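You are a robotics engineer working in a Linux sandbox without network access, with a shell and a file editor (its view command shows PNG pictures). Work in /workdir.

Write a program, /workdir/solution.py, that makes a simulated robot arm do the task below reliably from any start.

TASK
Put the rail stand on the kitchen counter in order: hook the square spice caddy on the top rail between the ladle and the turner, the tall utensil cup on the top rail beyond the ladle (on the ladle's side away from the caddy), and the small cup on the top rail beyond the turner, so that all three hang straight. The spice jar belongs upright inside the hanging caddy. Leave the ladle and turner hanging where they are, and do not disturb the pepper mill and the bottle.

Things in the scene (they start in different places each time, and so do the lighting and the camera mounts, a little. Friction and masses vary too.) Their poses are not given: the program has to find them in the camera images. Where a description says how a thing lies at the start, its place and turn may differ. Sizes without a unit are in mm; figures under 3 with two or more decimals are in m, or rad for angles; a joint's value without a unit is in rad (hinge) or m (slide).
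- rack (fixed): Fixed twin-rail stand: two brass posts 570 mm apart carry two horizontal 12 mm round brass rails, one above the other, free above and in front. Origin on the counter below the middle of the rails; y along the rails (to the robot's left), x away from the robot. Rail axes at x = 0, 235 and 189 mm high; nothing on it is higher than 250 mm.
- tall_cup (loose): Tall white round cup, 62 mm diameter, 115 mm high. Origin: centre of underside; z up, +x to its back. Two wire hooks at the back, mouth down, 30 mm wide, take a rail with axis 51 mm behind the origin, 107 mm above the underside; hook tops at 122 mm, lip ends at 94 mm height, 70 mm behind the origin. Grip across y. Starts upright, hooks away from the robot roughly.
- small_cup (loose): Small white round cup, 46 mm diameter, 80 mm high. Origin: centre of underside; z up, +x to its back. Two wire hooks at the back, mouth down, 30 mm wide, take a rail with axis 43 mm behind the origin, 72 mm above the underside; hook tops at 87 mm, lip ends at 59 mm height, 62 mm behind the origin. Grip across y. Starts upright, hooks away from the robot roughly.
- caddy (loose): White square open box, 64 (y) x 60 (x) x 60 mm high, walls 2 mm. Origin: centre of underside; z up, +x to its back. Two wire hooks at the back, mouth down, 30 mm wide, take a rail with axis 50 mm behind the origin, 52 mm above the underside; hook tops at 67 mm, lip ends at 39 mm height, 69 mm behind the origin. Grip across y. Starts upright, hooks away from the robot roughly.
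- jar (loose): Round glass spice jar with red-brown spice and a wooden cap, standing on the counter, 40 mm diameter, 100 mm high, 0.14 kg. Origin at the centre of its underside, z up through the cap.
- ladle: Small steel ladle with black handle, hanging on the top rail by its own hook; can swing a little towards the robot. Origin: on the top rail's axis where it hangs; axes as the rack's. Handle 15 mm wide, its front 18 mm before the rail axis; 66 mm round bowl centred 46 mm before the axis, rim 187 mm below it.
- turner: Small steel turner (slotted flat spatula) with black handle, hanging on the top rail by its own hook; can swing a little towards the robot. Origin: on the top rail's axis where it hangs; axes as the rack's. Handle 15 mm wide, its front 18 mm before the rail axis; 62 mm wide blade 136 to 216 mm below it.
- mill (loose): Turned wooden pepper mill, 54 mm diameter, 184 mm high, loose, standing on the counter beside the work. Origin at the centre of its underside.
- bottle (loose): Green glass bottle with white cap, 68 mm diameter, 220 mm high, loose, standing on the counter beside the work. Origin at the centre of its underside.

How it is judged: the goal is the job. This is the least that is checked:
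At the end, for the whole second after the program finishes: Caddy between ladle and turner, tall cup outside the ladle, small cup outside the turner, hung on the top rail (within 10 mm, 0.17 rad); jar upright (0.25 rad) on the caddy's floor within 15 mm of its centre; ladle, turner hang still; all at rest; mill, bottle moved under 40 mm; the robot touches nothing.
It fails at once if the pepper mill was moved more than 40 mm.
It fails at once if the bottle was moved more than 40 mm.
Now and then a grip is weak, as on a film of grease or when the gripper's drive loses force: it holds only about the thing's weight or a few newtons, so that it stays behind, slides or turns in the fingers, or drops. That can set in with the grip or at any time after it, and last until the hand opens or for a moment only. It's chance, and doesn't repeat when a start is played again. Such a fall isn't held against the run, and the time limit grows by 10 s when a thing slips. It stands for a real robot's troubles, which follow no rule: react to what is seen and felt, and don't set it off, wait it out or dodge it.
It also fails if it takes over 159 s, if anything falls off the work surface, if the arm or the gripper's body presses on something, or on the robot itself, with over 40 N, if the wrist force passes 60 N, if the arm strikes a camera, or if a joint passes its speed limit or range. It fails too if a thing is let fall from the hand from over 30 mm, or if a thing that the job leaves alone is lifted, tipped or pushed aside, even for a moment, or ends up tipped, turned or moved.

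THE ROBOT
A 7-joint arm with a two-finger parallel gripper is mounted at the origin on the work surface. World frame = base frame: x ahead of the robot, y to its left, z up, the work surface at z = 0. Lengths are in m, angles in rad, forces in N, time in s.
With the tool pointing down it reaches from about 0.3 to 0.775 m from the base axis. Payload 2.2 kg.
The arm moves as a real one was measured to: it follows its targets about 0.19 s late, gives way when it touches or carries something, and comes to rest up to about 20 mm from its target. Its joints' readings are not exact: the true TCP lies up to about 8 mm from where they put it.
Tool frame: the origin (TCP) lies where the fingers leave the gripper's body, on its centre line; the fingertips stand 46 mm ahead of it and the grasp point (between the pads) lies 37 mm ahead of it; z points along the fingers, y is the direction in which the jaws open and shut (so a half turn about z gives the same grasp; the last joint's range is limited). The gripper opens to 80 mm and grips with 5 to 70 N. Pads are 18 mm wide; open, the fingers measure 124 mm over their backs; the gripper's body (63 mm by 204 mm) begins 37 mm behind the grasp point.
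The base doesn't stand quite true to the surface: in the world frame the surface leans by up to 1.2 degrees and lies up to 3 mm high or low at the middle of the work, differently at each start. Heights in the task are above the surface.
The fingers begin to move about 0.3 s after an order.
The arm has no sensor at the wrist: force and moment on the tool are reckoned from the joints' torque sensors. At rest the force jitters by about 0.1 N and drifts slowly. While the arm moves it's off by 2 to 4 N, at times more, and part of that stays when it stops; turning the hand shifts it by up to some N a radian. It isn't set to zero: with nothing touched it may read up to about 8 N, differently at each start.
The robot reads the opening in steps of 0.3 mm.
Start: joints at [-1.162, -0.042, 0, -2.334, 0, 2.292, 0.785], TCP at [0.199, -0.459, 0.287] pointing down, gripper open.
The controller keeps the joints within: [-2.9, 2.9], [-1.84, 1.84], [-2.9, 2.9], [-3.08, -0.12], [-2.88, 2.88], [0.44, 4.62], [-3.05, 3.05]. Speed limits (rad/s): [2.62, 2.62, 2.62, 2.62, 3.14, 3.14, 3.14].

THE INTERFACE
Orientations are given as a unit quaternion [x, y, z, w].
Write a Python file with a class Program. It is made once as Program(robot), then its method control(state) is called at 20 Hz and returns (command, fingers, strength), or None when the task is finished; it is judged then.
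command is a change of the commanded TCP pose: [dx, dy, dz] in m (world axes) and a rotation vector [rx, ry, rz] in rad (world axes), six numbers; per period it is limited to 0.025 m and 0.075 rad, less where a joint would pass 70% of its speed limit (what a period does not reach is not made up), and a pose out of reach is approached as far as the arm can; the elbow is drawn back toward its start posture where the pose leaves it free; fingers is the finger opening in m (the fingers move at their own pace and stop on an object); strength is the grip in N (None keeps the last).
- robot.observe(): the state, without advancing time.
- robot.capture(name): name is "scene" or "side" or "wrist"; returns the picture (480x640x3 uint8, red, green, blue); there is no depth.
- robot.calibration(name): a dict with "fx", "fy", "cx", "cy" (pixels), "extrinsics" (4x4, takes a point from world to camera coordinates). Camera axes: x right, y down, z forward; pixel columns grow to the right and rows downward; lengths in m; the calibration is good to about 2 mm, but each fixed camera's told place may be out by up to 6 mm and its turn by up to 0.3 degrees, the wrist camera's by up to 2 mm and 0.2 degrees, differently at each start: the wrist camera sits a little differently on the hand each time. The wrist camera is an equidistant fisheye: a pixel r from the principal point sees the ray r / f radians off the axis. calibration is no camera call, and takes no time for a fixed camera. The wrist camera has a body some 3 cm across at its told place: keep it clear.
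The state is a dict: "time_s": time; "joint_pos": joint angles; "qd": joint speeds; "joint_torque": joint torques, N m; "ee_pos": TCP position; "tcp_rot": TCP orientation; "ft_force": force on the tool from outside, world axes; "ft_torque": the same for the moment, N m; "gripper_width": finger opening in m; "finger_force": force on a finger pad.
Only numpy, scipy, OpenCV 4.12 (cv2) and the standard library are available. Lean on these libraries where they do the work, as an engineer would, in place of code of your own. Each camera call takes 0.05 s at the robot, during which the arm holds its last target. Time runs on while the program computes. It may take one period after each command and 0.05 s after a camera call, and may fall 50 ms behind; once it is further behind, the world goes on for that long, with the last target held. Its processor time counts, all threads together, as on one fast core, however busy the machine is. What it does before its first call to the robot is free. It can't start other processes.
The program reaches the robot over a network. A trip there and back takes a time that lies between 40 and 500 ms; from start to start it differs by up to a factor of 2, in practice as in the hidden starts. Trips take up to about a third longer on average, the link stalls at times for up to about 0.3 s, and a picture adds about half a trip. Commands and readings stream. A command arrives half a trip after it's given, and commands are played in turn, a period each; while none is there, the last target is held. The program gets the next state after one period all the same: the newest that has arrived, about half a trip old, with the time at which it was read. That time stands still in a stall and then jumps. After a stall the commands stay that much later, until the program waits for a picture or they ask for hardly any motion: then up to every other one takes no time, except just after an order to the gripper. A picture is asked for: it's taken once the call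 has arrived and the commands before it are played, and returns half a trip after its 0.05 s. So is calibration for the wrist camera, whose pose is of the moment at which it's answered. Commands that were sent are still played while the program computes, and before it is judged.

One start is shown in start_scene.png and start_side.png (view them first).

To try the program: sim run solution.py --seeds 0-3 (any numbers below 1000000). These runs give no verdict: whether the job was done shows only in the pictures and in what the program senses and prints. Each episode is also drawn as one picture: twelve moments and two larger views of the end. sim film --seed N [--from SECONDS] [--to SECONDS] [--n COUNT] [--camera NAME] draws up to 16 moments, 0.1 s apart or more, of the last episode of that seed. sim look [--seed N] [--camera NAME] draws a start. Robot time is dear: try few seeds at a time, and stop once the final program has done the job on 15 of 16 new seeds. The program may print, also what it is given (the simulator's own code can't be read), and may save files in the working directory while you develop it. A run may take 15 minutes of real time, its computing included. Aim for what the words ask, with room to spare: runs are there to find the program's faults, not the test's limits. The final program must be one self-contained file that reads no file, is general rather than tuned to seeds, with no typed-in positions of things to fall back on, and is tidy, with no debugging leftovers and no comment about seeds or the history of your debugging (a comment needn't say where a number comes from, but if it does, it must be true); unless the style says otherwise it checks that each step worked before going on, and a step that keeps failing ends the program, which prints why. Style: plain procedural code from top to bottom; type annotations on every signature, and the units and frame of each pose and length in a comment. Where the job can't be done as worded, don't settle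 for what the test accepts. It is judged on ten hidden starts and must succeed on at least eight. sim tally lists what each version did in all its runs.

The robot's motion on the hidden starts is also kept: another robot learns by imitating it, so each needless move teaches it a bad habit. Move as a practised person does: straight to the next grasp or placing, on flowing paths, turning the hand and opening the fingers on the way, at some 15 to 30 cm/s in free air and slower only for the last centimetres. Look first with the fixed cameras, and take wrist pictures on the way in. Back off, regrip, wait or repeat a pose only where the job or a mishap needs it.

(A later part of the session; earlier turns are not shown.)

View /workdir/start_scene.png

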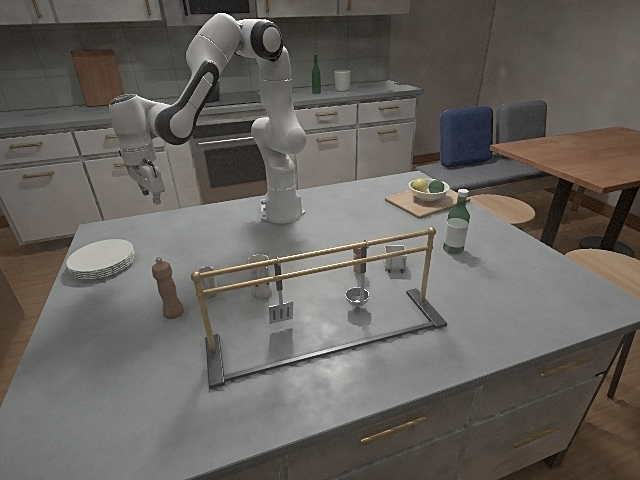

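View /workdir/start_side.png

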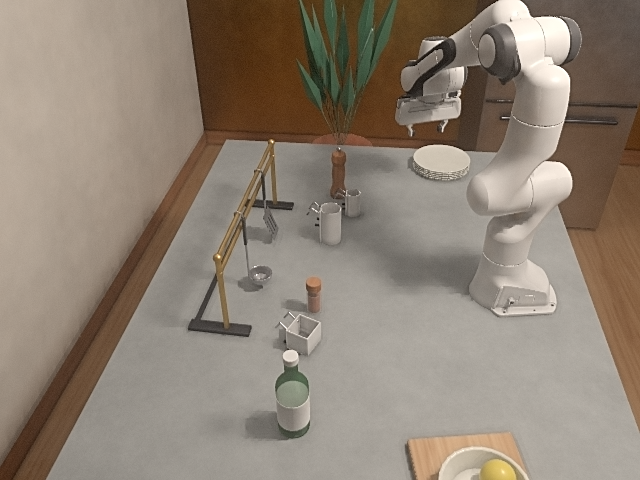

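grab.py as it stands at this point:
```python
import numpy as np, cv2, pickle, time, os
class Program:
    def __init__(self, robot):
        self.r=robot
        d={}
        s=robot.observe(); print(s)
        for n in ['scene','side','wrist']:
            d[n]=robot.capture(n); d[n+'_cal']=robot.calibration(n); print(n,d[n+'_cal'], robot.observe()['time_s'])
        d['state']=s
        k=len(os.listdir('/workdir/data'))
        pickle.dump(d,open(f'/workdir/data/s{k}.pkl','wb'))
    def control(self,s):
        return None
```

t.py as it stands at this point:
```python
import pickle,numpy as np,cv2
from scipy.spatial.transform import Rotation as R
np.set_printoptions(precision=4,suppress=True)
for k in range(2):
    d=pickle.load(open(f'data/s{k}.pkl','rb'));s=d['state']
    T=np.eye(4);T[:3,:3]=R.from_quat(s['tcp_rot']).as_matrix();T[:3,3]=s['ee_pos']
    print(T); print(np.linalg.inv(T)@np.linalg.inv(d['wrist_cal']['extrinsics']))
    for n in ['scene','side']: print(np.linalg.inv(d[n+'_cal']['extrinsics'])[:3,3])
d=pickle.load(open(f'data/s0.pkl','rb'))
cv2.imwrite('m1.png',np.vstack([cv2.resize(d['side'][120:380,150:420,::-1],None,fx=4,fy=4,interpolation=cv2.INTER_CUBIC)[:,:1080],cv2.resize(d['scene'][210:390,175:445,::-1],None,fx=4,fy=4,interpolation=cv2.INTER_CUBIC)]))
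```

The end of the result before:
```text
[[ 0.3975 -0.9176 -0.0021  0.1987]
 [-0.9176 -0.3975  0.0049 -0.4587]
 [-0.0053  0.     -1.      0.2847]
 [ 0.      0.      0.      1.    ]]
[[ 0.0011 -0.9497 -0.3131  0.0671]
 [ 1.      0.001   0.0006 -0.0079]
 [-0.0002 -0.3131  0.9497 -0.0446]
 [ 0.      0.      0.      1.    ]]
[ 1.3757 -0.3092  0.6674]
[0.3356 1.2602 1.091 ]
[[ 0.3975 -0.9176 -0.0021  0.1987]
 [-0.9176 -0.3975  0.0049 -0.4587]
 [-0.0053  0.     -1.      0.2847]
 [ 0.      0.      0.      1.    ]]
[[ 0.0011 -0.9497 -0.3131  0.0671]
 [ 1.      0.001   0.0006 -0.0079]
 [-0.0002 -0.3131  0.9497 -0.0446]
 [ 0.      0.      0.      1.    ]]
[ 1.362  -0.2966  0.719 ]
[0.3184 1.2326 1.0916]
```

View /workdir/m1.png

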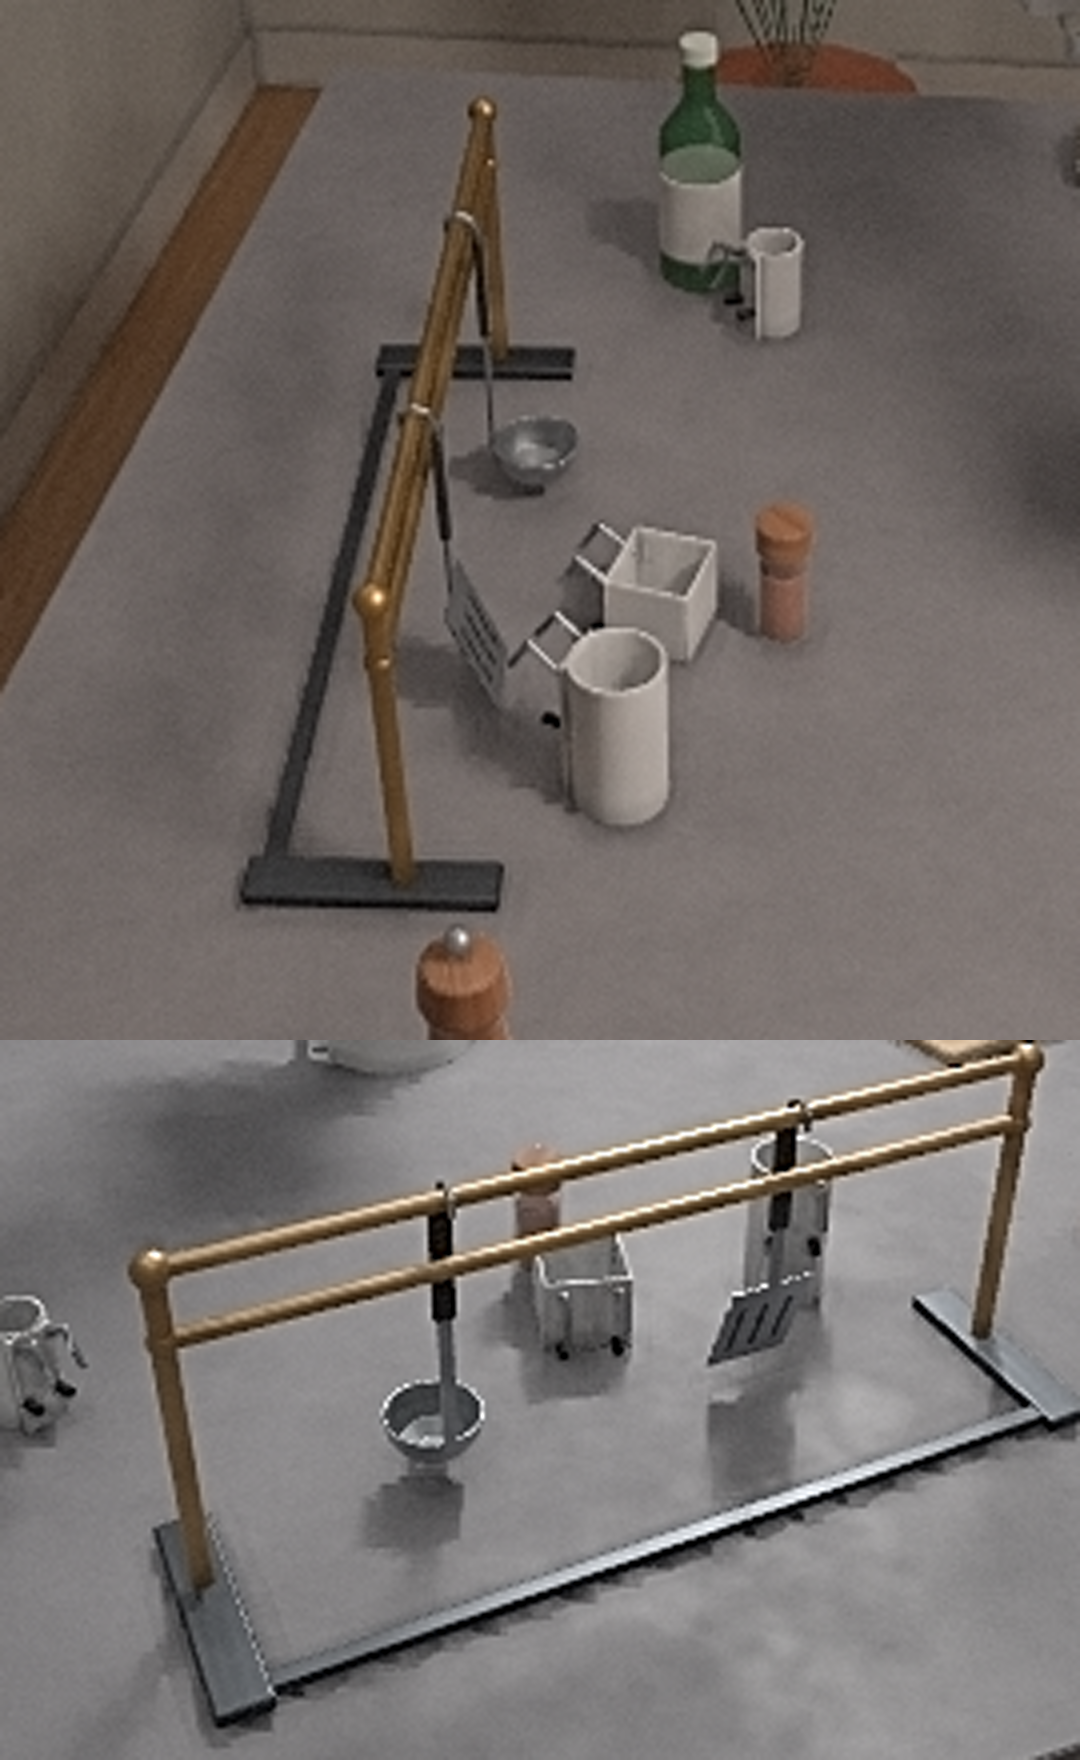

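```bash
cd /workdir; rm data/*; cat > grab.py <<'E'
import numpy as np, cv2, pickle, time, os
from scipy.spatial.transform import Rotation as R
def down(yaw): return R.from_euler('z',yaw)*R.from_euler('x',np.pi)
class Program:
    def __init__(self, robot):
        self.r=robot; self.s=robot.observe(); self.g=self.run(); self.log=[]
    def run(self):
        r=self.r; d={'wr':[]}
        for n in ['scene','side']:
            d[n]=r.capture(n); d[n+'_cal']=r.calibration(n)
        d['wrist_cal']=r.calibration('wrist'); d['state']=r.observe()
        p=self.s['ee_pos'].copy(); q=R.from_quat(self.s['tcp_rot'])
        for tgt,yaw in [((0.42,-0.2,0.31),0),((0.42,0.15,0.31),0.3),((0.6,0.0,0.32),0)]:
            tgt=np.array(tgt); n=int(max(np.linalg.norm(tgt-p)/0.2,0.6)*20)
            dv=(down(yaw)*q.inv()).as_rotvec(); dp=tgt-p
            u=np.linspace(0,1,n+1); u=u**3*(10-15*u+6*u*u)
            for k in range(n+20):
                du=u[k+1]-u[k] if k<n else 0
                p=p+dp*du; q=R.from_rotvec(dv*du)*q
                self.log.append((p.copy(),q.as_quat(),self.s))
                yield np.r_[dp*du,dv*du],0.08,None
            s0=r.observe(); im=r.capture('wrist'); s1=r.observe(); c=r.calibration('wrist')
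            d['wr'].append((im,c,s0,s1))
        d['log']=self.log
        k=len(os.listdir('/workdir/data'))
        pickle.dump(d,open(f'/workdir/data/s{k}.pkl','wb'))
    def control(self,s):
        self.s=s
        return next(self.g,None)
E
for s in 0 1 2 3 4 5; do sim run grab.py --seeds $s; done
cat > t.py <<'E'
import pickle,numpy as np,cv2
from scipy.spatial.transform import Rotation as R
np.set_printoptions(precision=1,suppress=True,linewidth=200)
d=pickle.load(open(f'data/s0.pkl','rb'))
for i,(p,q,s) in enumerate(d['log']):
    if i%2==0: print(i,round(s['time_s'],2),p*1000,(s['ee_pos']-p)*1000,np.degrees((R.from_quat(s['tcp_rot'])*R.from_quat(q).inv()).as_rotvec()),s['ft_force'])
I=[]
for k in range(6):
    d=pickle.load(open(f'data/s{k}.pkl','rb'))
    I.append(np.hstack([w[0][...,::-1] for w in d['wr']]))
    for i in range(len(d['log'])):
        if i==len(d['log'])-1 or (np.all(d['log'][i][0]==d['log'][i-5][0]) and np.any(d['log'][i][0]!=d['log'][i+1][0])):
            p,q,s=d['log'][i];print(k,(s['ee_pos']-p)*1000,np.degrees((R.from_quat(s['tcp_rot'])*R.from_quat(q).inv()).as_rotvec()),s['ft_force'])
    print([round(w[3]['time_s']-w[2]['time_s'],2) for w in d['wr']])
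cv2.imwrite('m1.png',np.vstack(I[:3]));cv2.imwrite('m2.png',np.vstack(I[3:]))
E
python3 t.py
```

View /workdir/m1.png

View /workdir/m2.png

```text
seed 0: ran (11.02 s)
  peaks (forces smoothed over 0.04 s; joint_speed as a share of its limit): {'wrist_N': 1.49, 'joint_speed': 0.34}
seed 0 drawn, picture: /workdir/pics/film_3_0.png
1 run
seed 1: ran (10.84 s)
  peaks (forces smoothed over 0.04 s; joint_speed as a share of its limit): {'wrist_N': 1.52, 'joint_speed': 0.34}
seed 1 drawn, picture: /workdir/pics/film_4_1.png
1 run
seed 2: ran (10.65 s)
  peaks (forces smoothed over 0.04 s; joint_speed as a share of its limit): {'wrist_N': 1.5, 'joint_speed': 0.34}
seed 2 drawn, picture: /workdir/pics/film_5_2.png
1 run
seed 3: ran (10.59 s)
  peaks (forces smoothed over 0.04 s; joint_speed as a share of its limit): {'wrist_N': 1.48, 'joint_speed': 0.29}
seed 3 drawn, picture: /workdir/pics/film_6_3.png
1 run
seed 4: ran (10.57 s)
  peaks (forces smoothed over 0.04 s; joint_speed as a share of its limit): {'wrist_N': 1.99, 'joint_speed': 0.33}
seed 4 drawn, picture: /workdir/pics/film_7_4.png
1 run
seed 5: ran (10.99 s)
  peaks (forces smoothed over 0.04 s; joint_speed as a share of its limit): {'wrist_N': 1.48, 'joint_speed': 0.34}
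seed 5 drawn, picture: /workdir/pics/film_8_5.png
1 run
0 0.0 [ 198.8 -458.6  284.7] [-0.1 -0.1 -0. ] [ 0.  0. -0.] [ 2.3  2.2 -3.5]
2 0.76 [ 200.  -457.2  284.8] [-1.3 -1.6 -0.2] [ 0.   0.  -0.4] [ 2.3  1.9 -3.5]
4 0.86 [ 204.3 -452.2  285.3] [-5.6 -6.5 -0.6] [ 0.   0.  -1.7] [ 2.3  1.7 -3.4]
6 0.96 [ 212.6 -442.5  286.3] [-13.8 -16.2  -1.6] [ 0.   0.  -4.2] [ 2.3  1.8 -3.3]
8 1.07 [ 225.2 -427.8  287.7] [-26.5 -30.9  -3. ] [ 0.  0. -8.] [ 2.3  1.8 -3.4]
10 1.17 [ 242.  -408.1  289.6] [-42.8 -50.4  -5. ] [  0.    0.1 -13. ] [ 1.7  1.8 -3.3]
12 1.27 [ 262.3 -384.4  292. ] [-59.5 -72.2  -7.6] [  0.1   0.1 -18.4] [ 0.8  1.2 -1.6]
14 1.38 [ 285.2 -357.6  294.6] [-73.1 -92.8 -11.8] [  0.3   0.3 -23. ] [ 0.8  3.5 -6.3]
16 1.48 [ 309.4 -329.4  297.3] [ -84.6 -110.8  -15.6] [  0.4   0.5 -27. ] [-1.7  1.7 -5.2]
18 1.57 [ 333.5 -301.1  300.1] [ -92.1 -123.8  -18.1] [  0.4   0.7 -30. ] [-2.4  2.1 -5.2]
20 1.66 [ 356.4 -274.4  302.7] [ -94.9 -130.5  -18.9] [  0.3   0.7 -31.6] [-2.4  3.5 -5.9]
22 1.76 [ 376.7 -250.6  305. ] [ -90.6 -127.9  -18.1] [  0.1   0.6 -31.2] [-2.1  2.5 -5.8]
24 1.85 [ 393.5 -230.9  307. ] [ -83.9 -120.7  -16.7] [ -0.    0.3 -29.9] [-1.4  0.9 -4.4]
26 1.98 [ 406.2 -216.2  308.4] [-65.4 -97.4 -13.7] [ -0.3  -0.1 -24.7] [-2.6  2.3 -4. ]
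28 2.08 [ 414.4 -206.5  309.4] [-51.1 -77.9 -11.4] [ -0.4  -0.3 -20.3] [-5.4  1.4 -3.7]
30 2.17 [ 418.7 -201.6  309.8] [-36.4 -56.6  -9.8] [ -0.6  -0.4 -15.4] [-4.8  1.4 -4.7]
32 2.28 [ 419.9 -200.1  310. ] [-22.3 -34.1  -9.3] [ -0.7  -0.5 -10.2] [-4.2  3.8 -4.8]
34 2.38 [ 420. -200.  310.] [-13.  -18.9  -8.5] [-0.8 -0.5 -6.6] [-7.2  0.9 -5. ]
36 2.48 [ 420. -200.  310.] [-6. -8. -7.] [-0.9 -0.6 -3.8] [-5.5 -0.3 -5.2]
38 2.58 [ 420. -200.  310.] [-1.8 -1.9 -5.5] [-1.  -0.7 -2.1] [-4.2  0.3 -4.1]
40 2.68 [ 420. -200.  310.] [-0.3  0.2 -4.7] [-1.  -0.8 -1.4] [-5.8 -0.7 -5.1]
42 2.77 [ 420. -200.  310.] [-0.   0.6 -4.6] [-0.9 -0.8 -1.2] [-6.4 -0.9 -5.6]
44 2.88 [ 420. -200.  310.] [-0.2  0.3 -4.4] [-0.9 -0.8 -1.1] [-6.4 -1.4 -5.4]
46 2.98 [ 420. -200.  310.] [-0.4 -0.1 -4.3] [-0.8 -0.9 -1.1] [-5.7 -0.6 -4.9]
48 3.08 [ 420. -200.  310.] [-0.4 -0.1 -4.2] [-0.8 -0.9 -1.1] [-4.5 -0.5 -5.5]
50 3.18 [ 420. -200.  310.] [-0.4  0.  -4.1] [-0.7 -0.9 -1.1] [-4.8 -1.3 -5.6]
52 3.27 [ 420. -200.  310.] [-0.3  0.2 -4. ] [-0.6 -1.  -1.1] [-5.1 -0.9 -4.6]
54 3.38 [ 420.  -199.9  310. ] [-0.3  0.3 -3.8] [-0.6 -1.  -1.1] [-5.6 -1.3 -4.8]
56 3.93 [ 420.  -198.1  310. ] [-0.1 -1.2 -3.5] [-0.4 -1.1 -1.1] [-6.9 -0.8 -5.4]
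58 4.02 [ 420.  -191.9  310. ] [-0.1 -7.4 -3.5] [-0.3 -1.1 -1.5] [-7.  -0.6 -5.2]
60 4.13 [ 420.  -179.7  310. ] [ -0.1 -19.5  -3.5] [-0.3 -1.1 -2. ] [-6.6 -1.  -5. ]
62 4.21 [ 420.  -161.1  310. ] [ -0.1 -38.   -3.5] [-0.3 -1.2 -2.9] [-6.5 -0.4 -5.3]
64 4.33 [ 420.  -136.1  310. ] [  0.4 -61.6  -3.5] [-0.2 -1.1 -4. ] [-7.4 -1.  -6.4]
66 4.42 [ 420.  -105.7  310. ] [  1.9 -87.9  -3.7] [-0.2 -1.  -5. ] [-6.3 -0.7 -5.2]
68 4.53 [420.  -71.2 310. ] [   5.  -113.3   -4.3] [-0.  -0.8 -5.5] [-6.5 -2.2 -3.5]
70 4.62 [420.  -34.4 310. ] [   7.9 -137.1   -5.4] [ 0.1 -0.6 -5.8] [-6.9 -3.2 -4.1]
72 4.72 [420.   3. 310.] [  10.8 -152.1   -6.5] [ 0.3 -0.4 -6.2] [-8.  -2.4 -5.6]
74 4.83 [420.   38.9 310. ] [  13.2 -157.5   -6.8] [ 0.5 -0.3 -6.3] [-6.  -2.5 -5. ]
76 4.92 [420.   71.5 310. ] [  14.5 -153.7   -6.1] [ 0.6 -0.3 -6.2] [-6.4 -0.5 -5.5]
78 5.03 [420.   99.4 310. ] [  14.4 -142.2   -5. ] [ 0.5 -0.3 -5.7] [-6.9 -2.9 -2.8]
80 5.1 [420.  121.2 310. ] [  13.4 -134.3   -4.2] [ 0.5 -0.4 -5.3] [-8.4 -1.9 -4.1]
82 5.22 [420.  136.6 310. ] [  11.1 -105.5   -3.2] [ 0.3 -0.5 -4. ] [-5.9 -2.2 -2.6]
84 5.33 [420.  145.6 310. ] [  7.  -78.5  -3.8] [ 0.1 -0.5 -2.7] [-8.6 -0.8 -6.8]
86 5.43 [420.  149.4 310. ] [  1.8 -52.9  -4.4] [-0.2 -0.5 -1.4] [-6.7 -4.5 -5.2]
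88 5.52 [420. 150. 310.] [ -1.4 -35.7  -3.4] [-0.3 -0.7 -0.5] [-7.2 -3.6 -4.3]
90 5.62 [420. 150. 310.] [ -3.7 -18.6  -1.6] [-0.2 -0.9  0.3] [-7.2 -1.9 -6.2]
92 5.71 [420. 150. 310.] [ -4.4 -10.   -0.8] [-0.1 -1.   0.7] [-5.6 -3.6 -4.9]
94 5.81 [420. 150. 310.] [-4.4 -3.9 -0.9] [ 0.  -0.9  0.9] [-8.1 -0.5 -5.5]
96 5.92 [420. 150. 310.] [-4.1 -1.4 -1.5] [ 0.3 -0.8  1. ] [-6.6 -3.5 -4.9]
98 6.03 [420. 150. 310.] [-3.7 -1.5 -1.9] [ 0.5 -0.6  0.9] [-7.3 -2.4 -4.8]
100 6.12 [420. 150. 310.] [-3.3 -2.  -2.1] [ 0.7 -0.5  0.8] [-7.  -2.1 -6. ]
102 6.23 [420. 150. 310.] [-3.1 -2.3 -2.2] [ 0.8 -0.5  0.8] [-6.5 -2.6 -5.5]
104 6.33 [420. 150. 310.] [-3.2 -2.2 -2.1] [ 0.8 -0.5  0.8] [-6.3 -2.  -5.5]
106 6.42 [420. 150. 310.] [-3.2 -2.1 -2.1] [ 0.8 -0.4  0.8] [-6.6 -2.3 -5.1]
108 6.53 [420. 150. 310.] [-3.3 -1.9 -2. ] [ 0.8 -0.4  0.8] [-6.5 -2.4 -5. ]
110 7.07 [421.  149.1 310.1] [-4.5 -0.9 -2.1] [ 0.9 -0.3  0.9] [-7.5 -1.9 -5.1]
112 7.18 [427.2 144.  310.4] [-10.7   4.2  -2.5] [ 0.9 -0.3  1.5] [-7.6 -1.6 -4.7]
114 7.3 [440.8 132.7 311.2] [-24.2  15.5  -3.3] [ 0.9 -0.4  2.8] [-7.4 -1.8 -5. ]
116 7.38 [461.7 115.2 312.3] [-45.1  32.8  -4.3] [ 0.9 -0.4  4.8] [-7.2 -2.1 -4.9]
118 7.47 [488.2  93.1 313.8] [-70.9  54.1  -5.6] [ 0.8 -0.4  7.2] [-6.3 -2.5 -5.8]
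120 7.58 [517.3  68.9 315.4] [-96.2  74.4  -6.2] [ 0.7 -0.6  9.5] [-7.8 -0.8 -5.4]
122 7.69 [545.5  45.4 317. ] [-113.7   88.1   -5.5] [ 0.6 -0.9 11. ] [-7.9 -1.1 -4.6]
124 7.79 [569.6  25.3 318.3] [-121.5   94.5   -4. ] [ 0.6 -1.3 11.7] [-8.5 -0.6 -4.5]
126 7.9 [587.   10.8 319.3] [-113.5   87.7   -1.8] [ 0.7 -1.9 10.9] [-7.2 -0.1 -4.3]
128 7.99 [596.7   2.7 319.8] [-98.   73.9  -0.2] [ 0.7 -2.1  9.4] [-7.6 -1.4 -5. ]
130 8.1 [599.9   0.1 320. ] [-70.7  49.7   0.8] [ 0.8 -2.1  6.7] [-6.  -0.9 -4.9]
132 8.19 [600.  -0. 320.] [-47.4  29.5   0.5] [ 0.9 -2.   4.6] [-5.8 -2.3 -4.4]
134 8.3 [600.  -0. 320.] [-25.3  11.6  -1.3] [ 0.9 -1.8  2.7] [-6.1 -1.3 -4.2]
136 8.38 [600.  -0. 320.] [-14.5   4.   -3. ] [ 0.9 -1.6  1.8] [-7.2 -2.  -4.9]
138 8.49 [600.  -0. 320.] [-4.9 -0.3 -5.3] [ 1.  -1.4  1.2] [-5.  -1.1 -4.4]
140 8.6 [600.  -0. 320.] [-1.8 -0.3 -5.8] [ 1.  -1.2  1. ] [-6.  -1.2 -5.2]
142 8.68 [600.  -0. 320.] [-1.3 -0.3 -5.3] [ 1.  -1.2  1. ] [-7.  -1.1 -4.7]
144 8.79 [600.  -0. 320.] [-1.  -0.3 -4.5] [ 1.  -1.2  0.9] [-6.5 -0.4 -4.7]
146 8.89 [600.  -0. 320.] [-0.8 -0.3 -4.2] [ 1.  -1.2  0.9] [-6.7  0.2 -4.6]
148 9.0 [600.  -0. 320.] [-0.9 -0.3 -4.2] [ 1.  -1.2  0.9] [-6.9 -0.7 -4.4]
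150 9.09 [600.  -0. 320.] [-0.9 -0.3 -4.2] [ 1.  -1.2  0.9] [-7.3 -0.9 -4.5]
0 [-0.3  0.3 -3.9] [-0.6 -1.  -1.1] [-5.3 -0.9 -4.8]
0 [-3.3 -1.9 -2. ] [ 0.8 -0.4  0.8] [-6.5 -2.4 -5. ]
0 [-0.9 -0.3 -4.2] [ 1.  -1.2  0.9] [-7.3 -0.7 -4.5]
[0.3, 0.33, 0.27]
1 [-0.3  0.3 -3.9] [-0.6 -1.  -1.1] [ 1.2  3.4 -1.3]
1 [-3.3 -1.9 -2. ] [ 0.8 -0.4  0.8] [-1.1  4.3 -0.5]
1 [-0.9 -0.3 -4.2] [ 1.  -1.2  0.9] [ 0.4  3.4 -0.4]
[0.25, 0.32, 0.31]
2 [-0.3  0.3 -3.8] [-0.6 -1.  -1.1] [ 0.8 -0.  -3.7]
2 [-3.3 -1.9 -2. ] [ 0.8 -0.4  0.8] [-0.2  1.  -2.3]
2 [-0.9 -0.2 -4.2] [ 1.  -1.2  0.9] [ 0.4 -0.2 -4.4]
[0.25, 0.24, 0.28]
3 [-0.3  0.3 -3.9] [-0.6 -1.  -1.1] [ 0.1 -1.1 -0.9]
3 [-3.3 -1.9 -2. ] [ 0.8 -0.4  0.8] [0.6 0.9 0.7]
3 [-1.  -0.4 -4.1] [ 1.  -1.2  0.9] [-1.   0.9 -1.3]
[0.24, 0.24, 0.27]
4 [-0.3  0.3 -3.9] [-0.6 -1.  -1.1] [-0.8 -2.   0.2]
4 [-3.2 -2.  -2.1] [ 0.8 -0.4  0.8] [ 1.8 -1.7 -1.2]
4 [-1.1  0.4 -4. ] [ 1.  -1.2  0.9] [ 0.9 -1.6 -1.8]
[0.23, 0.38, 0.24]
5 [-0.3  0.3 -3.9] [-0.6 -1.  -1.1] [-2.5 -6.6 -1.4]
5 [-3.3 -1.9 -2. ] [ 0.8 -0.4  0.8] [-0.4 -5.8 -0.4]
5 [-0.9 -0.3 -4.2] [ 1.  -1.2  0.9] [-1.5 -5.8 -0.4]
[0.29, 0.28, 0.39]
```

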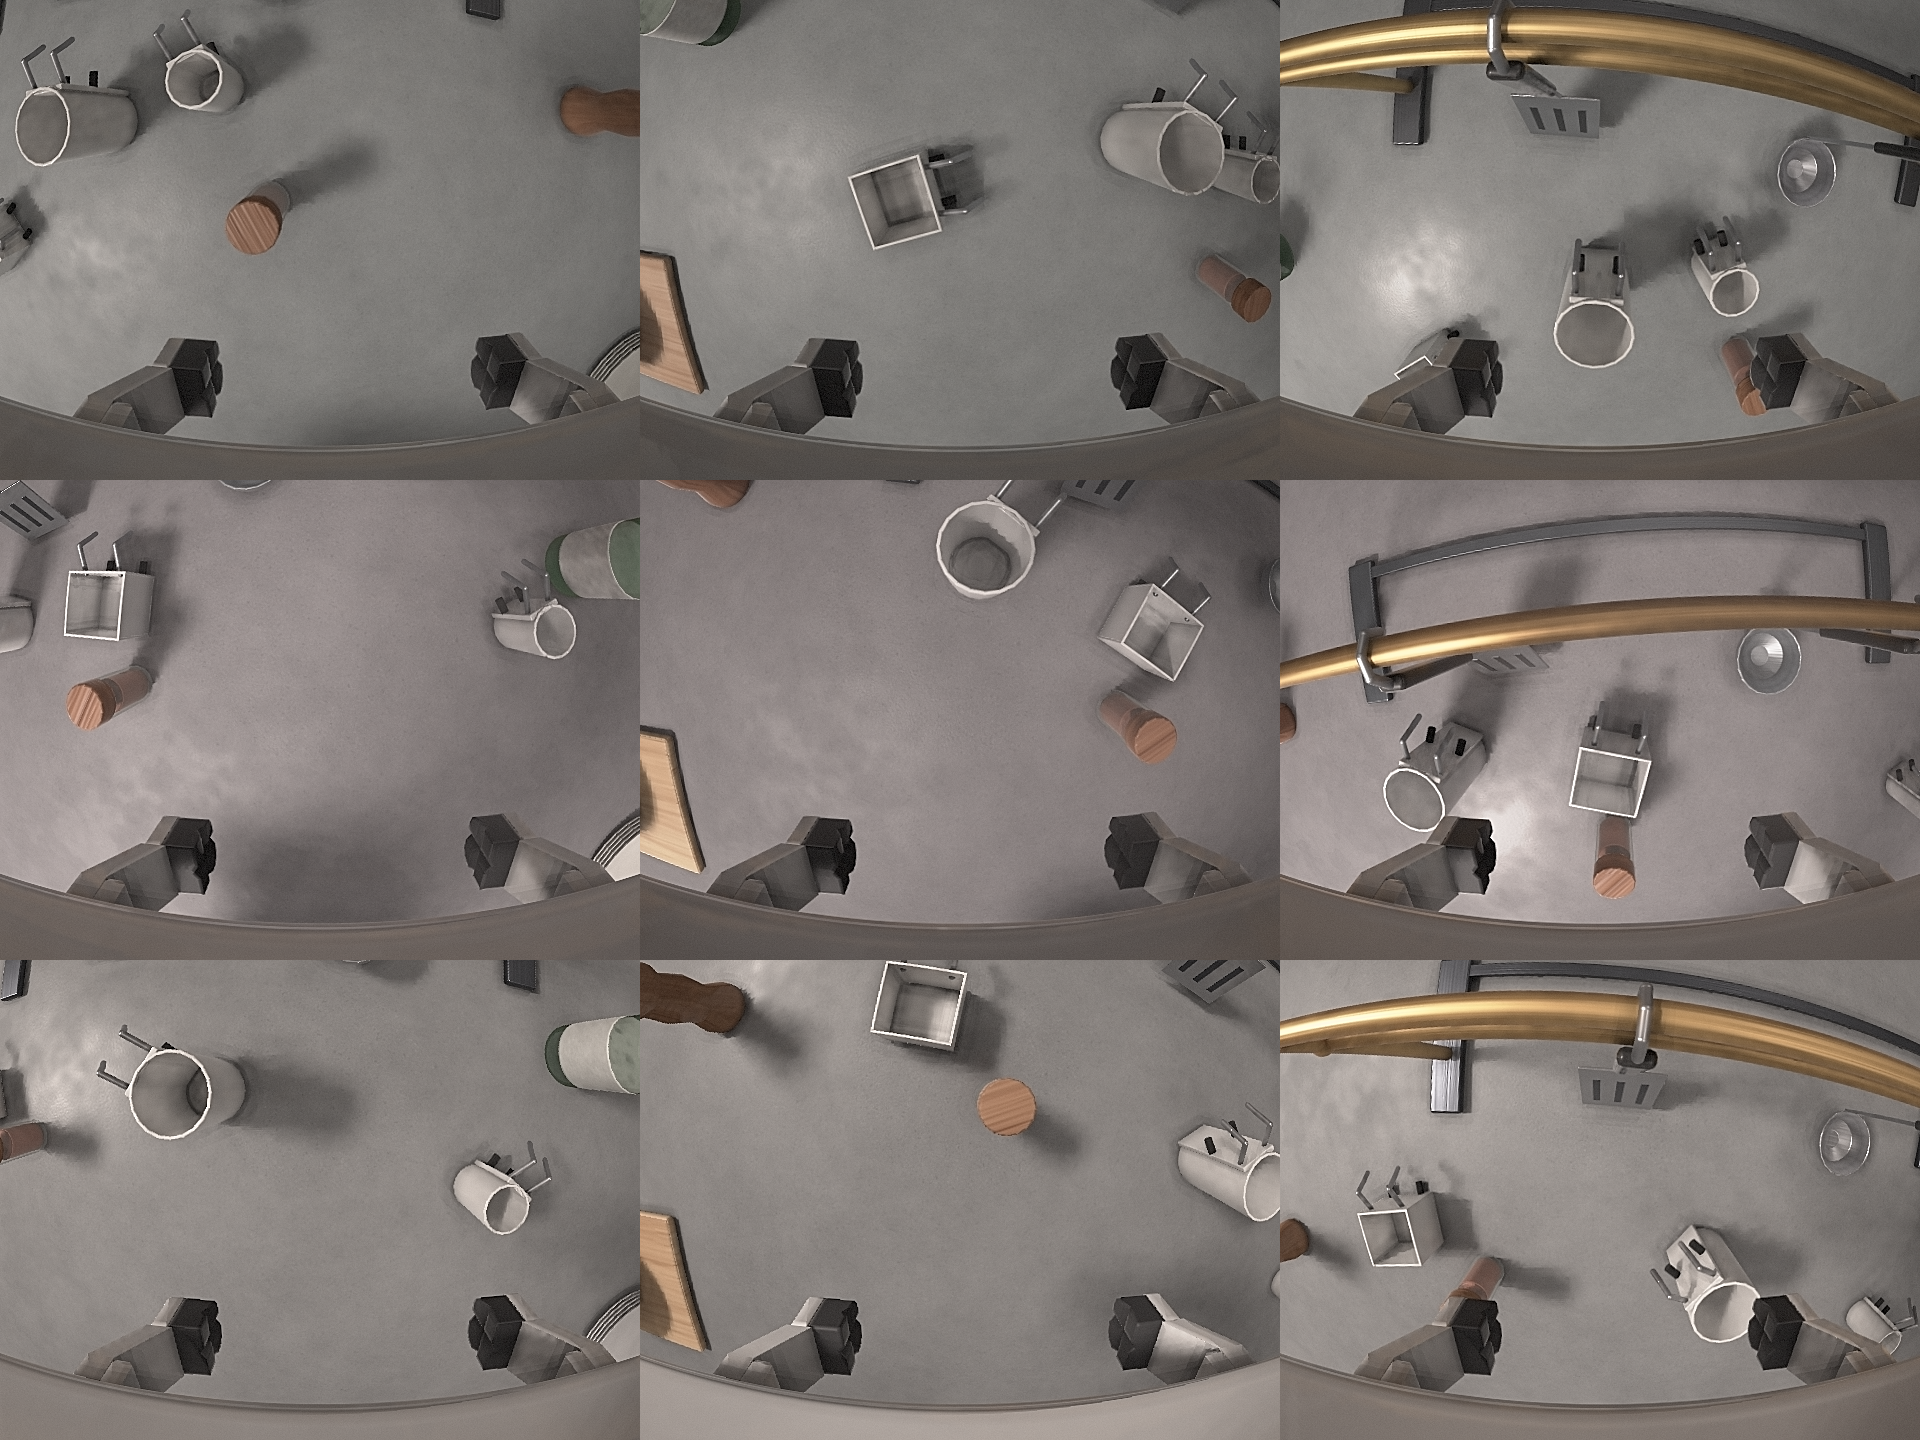

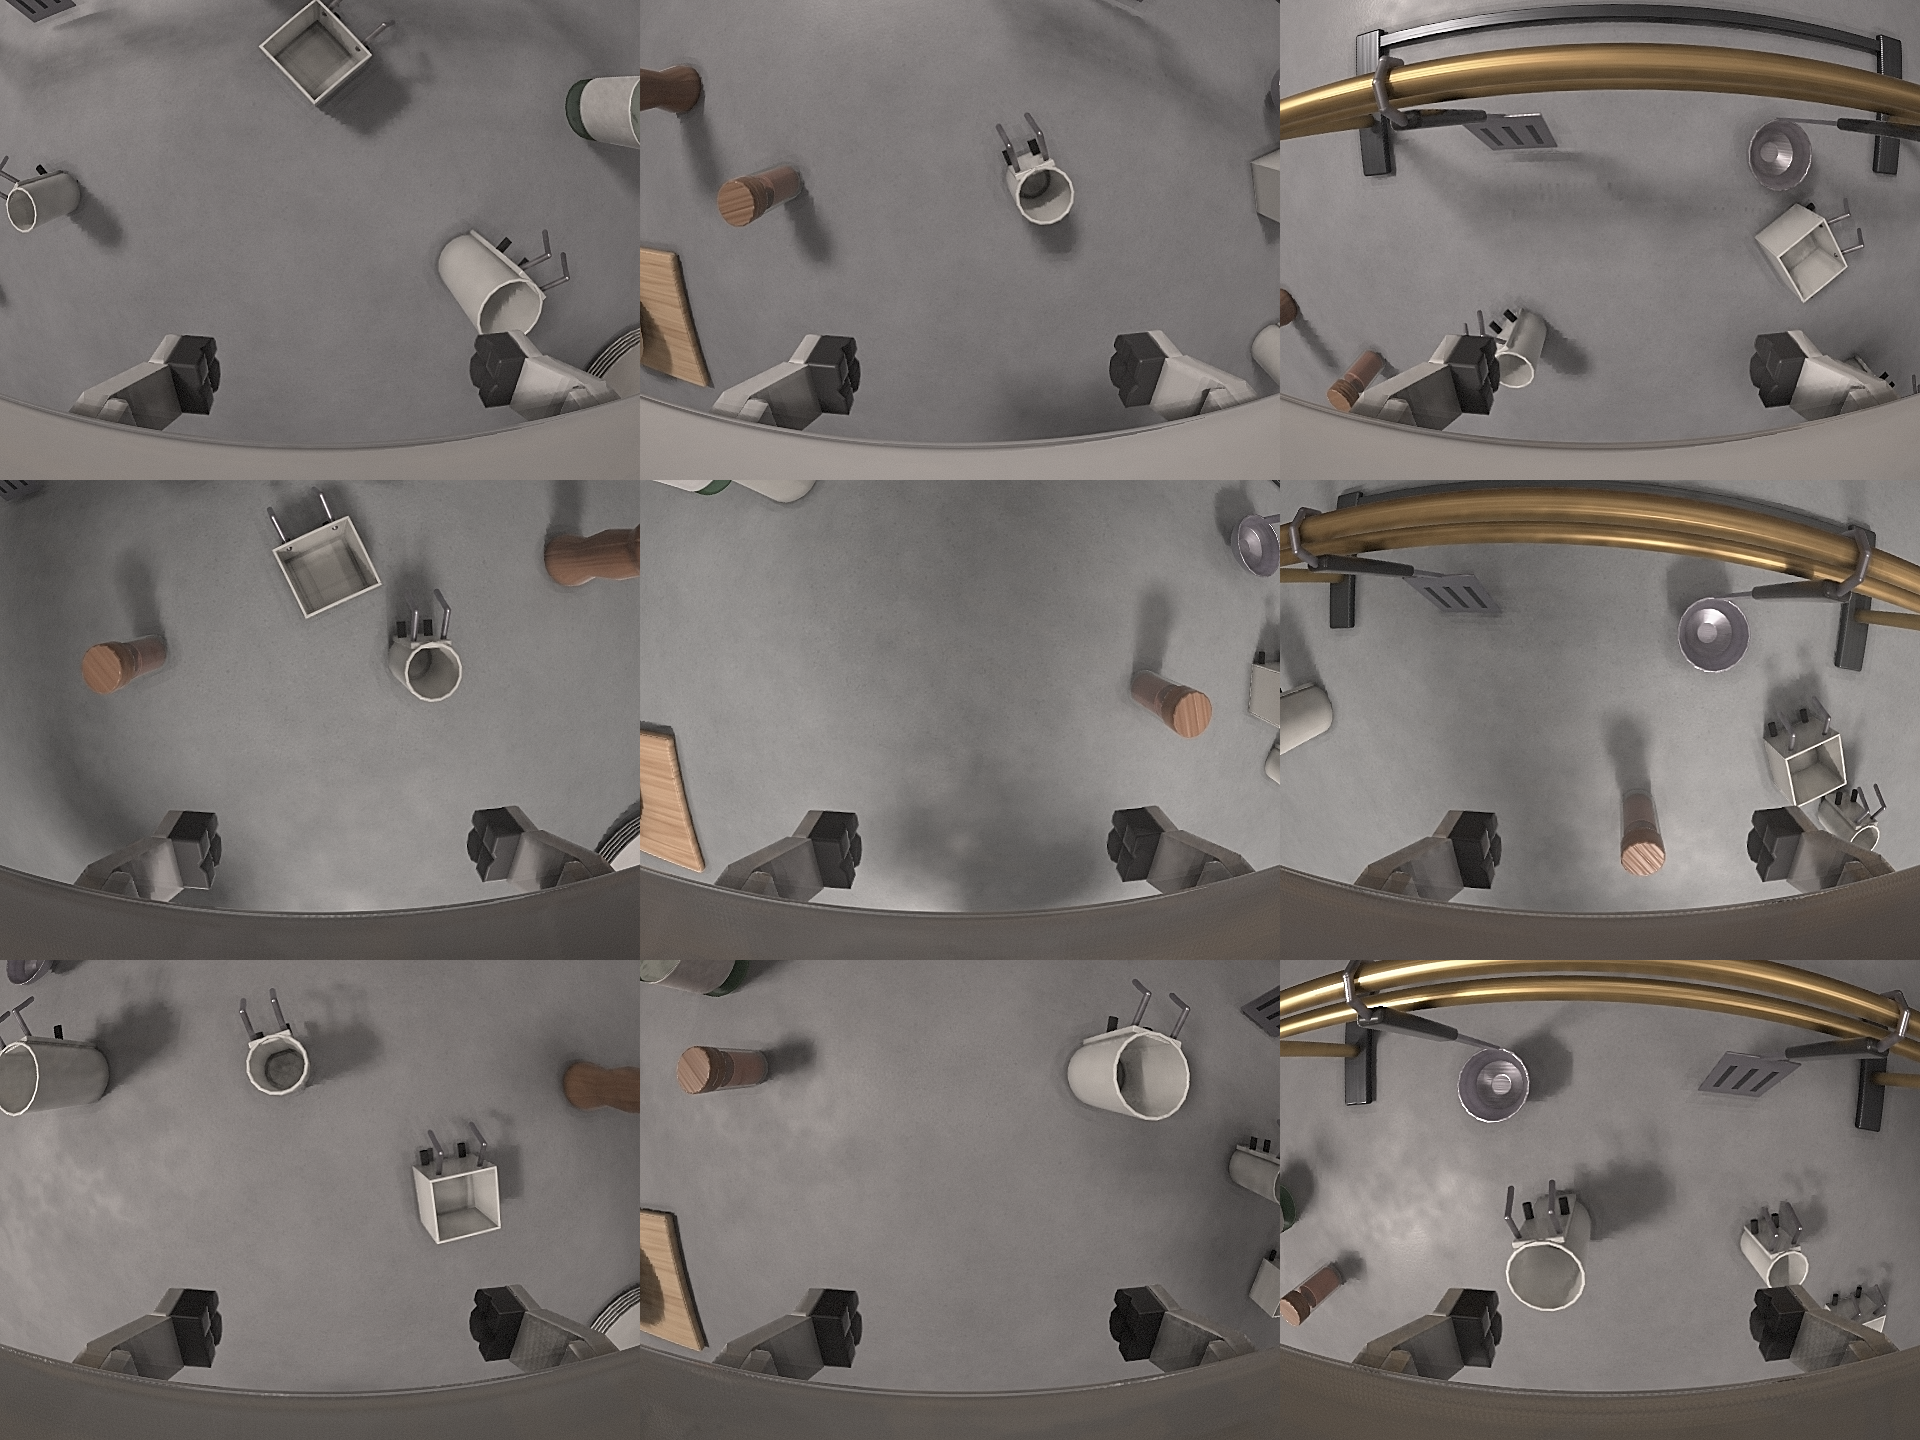

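```bash
cd /workdir; cat > still.py <<'E'
import pickle, os
class Program:
    def __init__(self, r):
        d={'wr':[]}
        for n in ['scene','side']:
            d[n]=r.capture(n); d[n+'_cal']=r.calibration(n)
        k=len(os.listdir('/workdir/data'))
        pickle.dump(d,open(f'/workdir/data/s{k}.pkl','wb'))
    def control(self,s): return None
E
for s in $(seq 6 23); do sim run still.py --seeds $s | head -1; done
cat > t.py <<'E'
import pickle,numpy as np,cv2
def crop(k,i,u,v,h=80):
    d=pickle.load(open(f'data/s{k}.pkl','rb')); im=d['wr'][i][0][...,::-1]
    return cv2.resize(cv2.getRectSubPix(np.ascontiguousarray(im),(2*h,2*h),(u,v)),(640,640),interpolation=cv2.INTER_CUBIC)
cv2.imwrite('m1.png',np.vstack([np.hstack([crop(0,2,315,300),crop(3,0,505,280),crop(5,1,490,70)]),np.hstack([crop(3,1,395,170),crop(2,1,150,75)*0+crop(4,0,425,170),crop(0,1,270,195)]),np.hstack([crop(1,2,330,290),crop(4,0,125,180),crop(4,2,190,100)])]))
E
python3 t.py
```

View /workdir/m1.png

```text
seed 6: ran (1.76 s)
seed 7: ran (1.77 s)
seed 8: ran (1.71 s)
seed 9: ran (1.69 s)
seed 10: ran (1.7 s)
seed 11: ran (1.86 s)
seed 12: ran (1.77 s)
seed 13: ran (1.77 s)
seed 14: ran (1.77 s)
seed 15: ran (1.84 s)
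seed 16: ran (1.88 s)
seed 17: ran (1.71 s)
seed 18: ran (1.75 s)
seed 19: ran (1.92 s)
seed 20: ran (1.72 s)
seed 21: ran (1.77 s)
seed 22: ran (1.72 s)
seed 23: ran (1.67 s)
```

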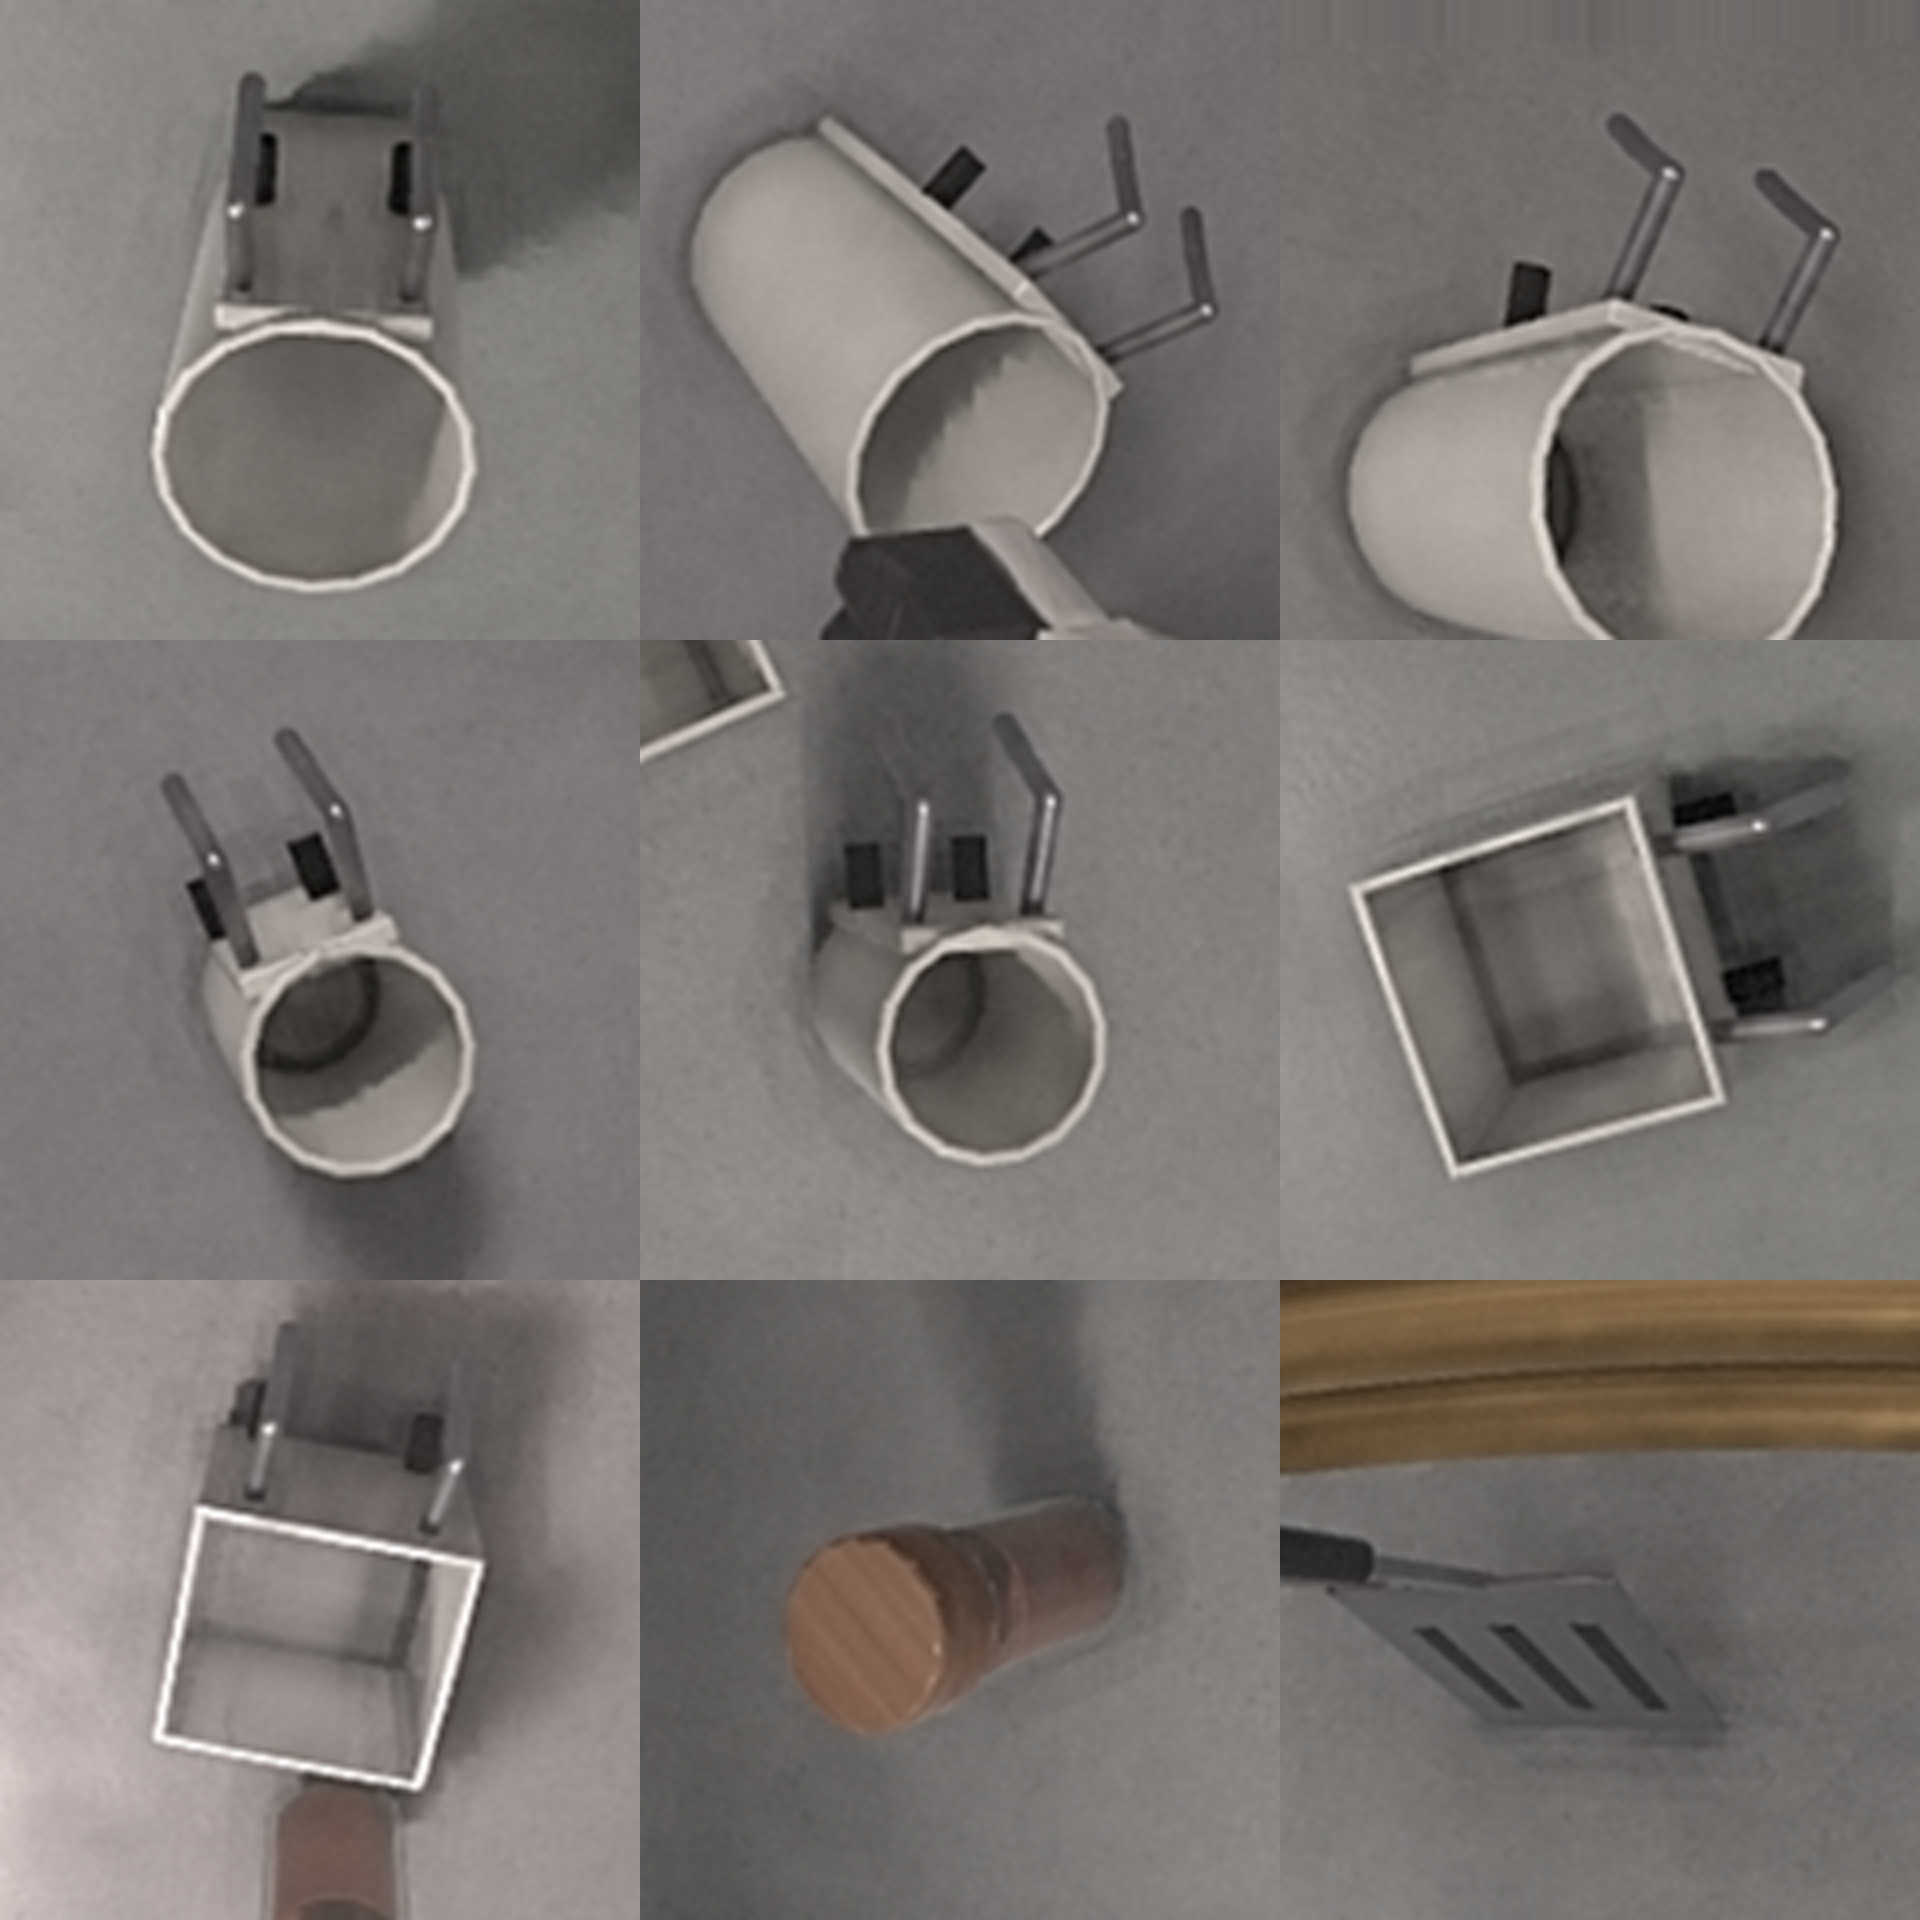

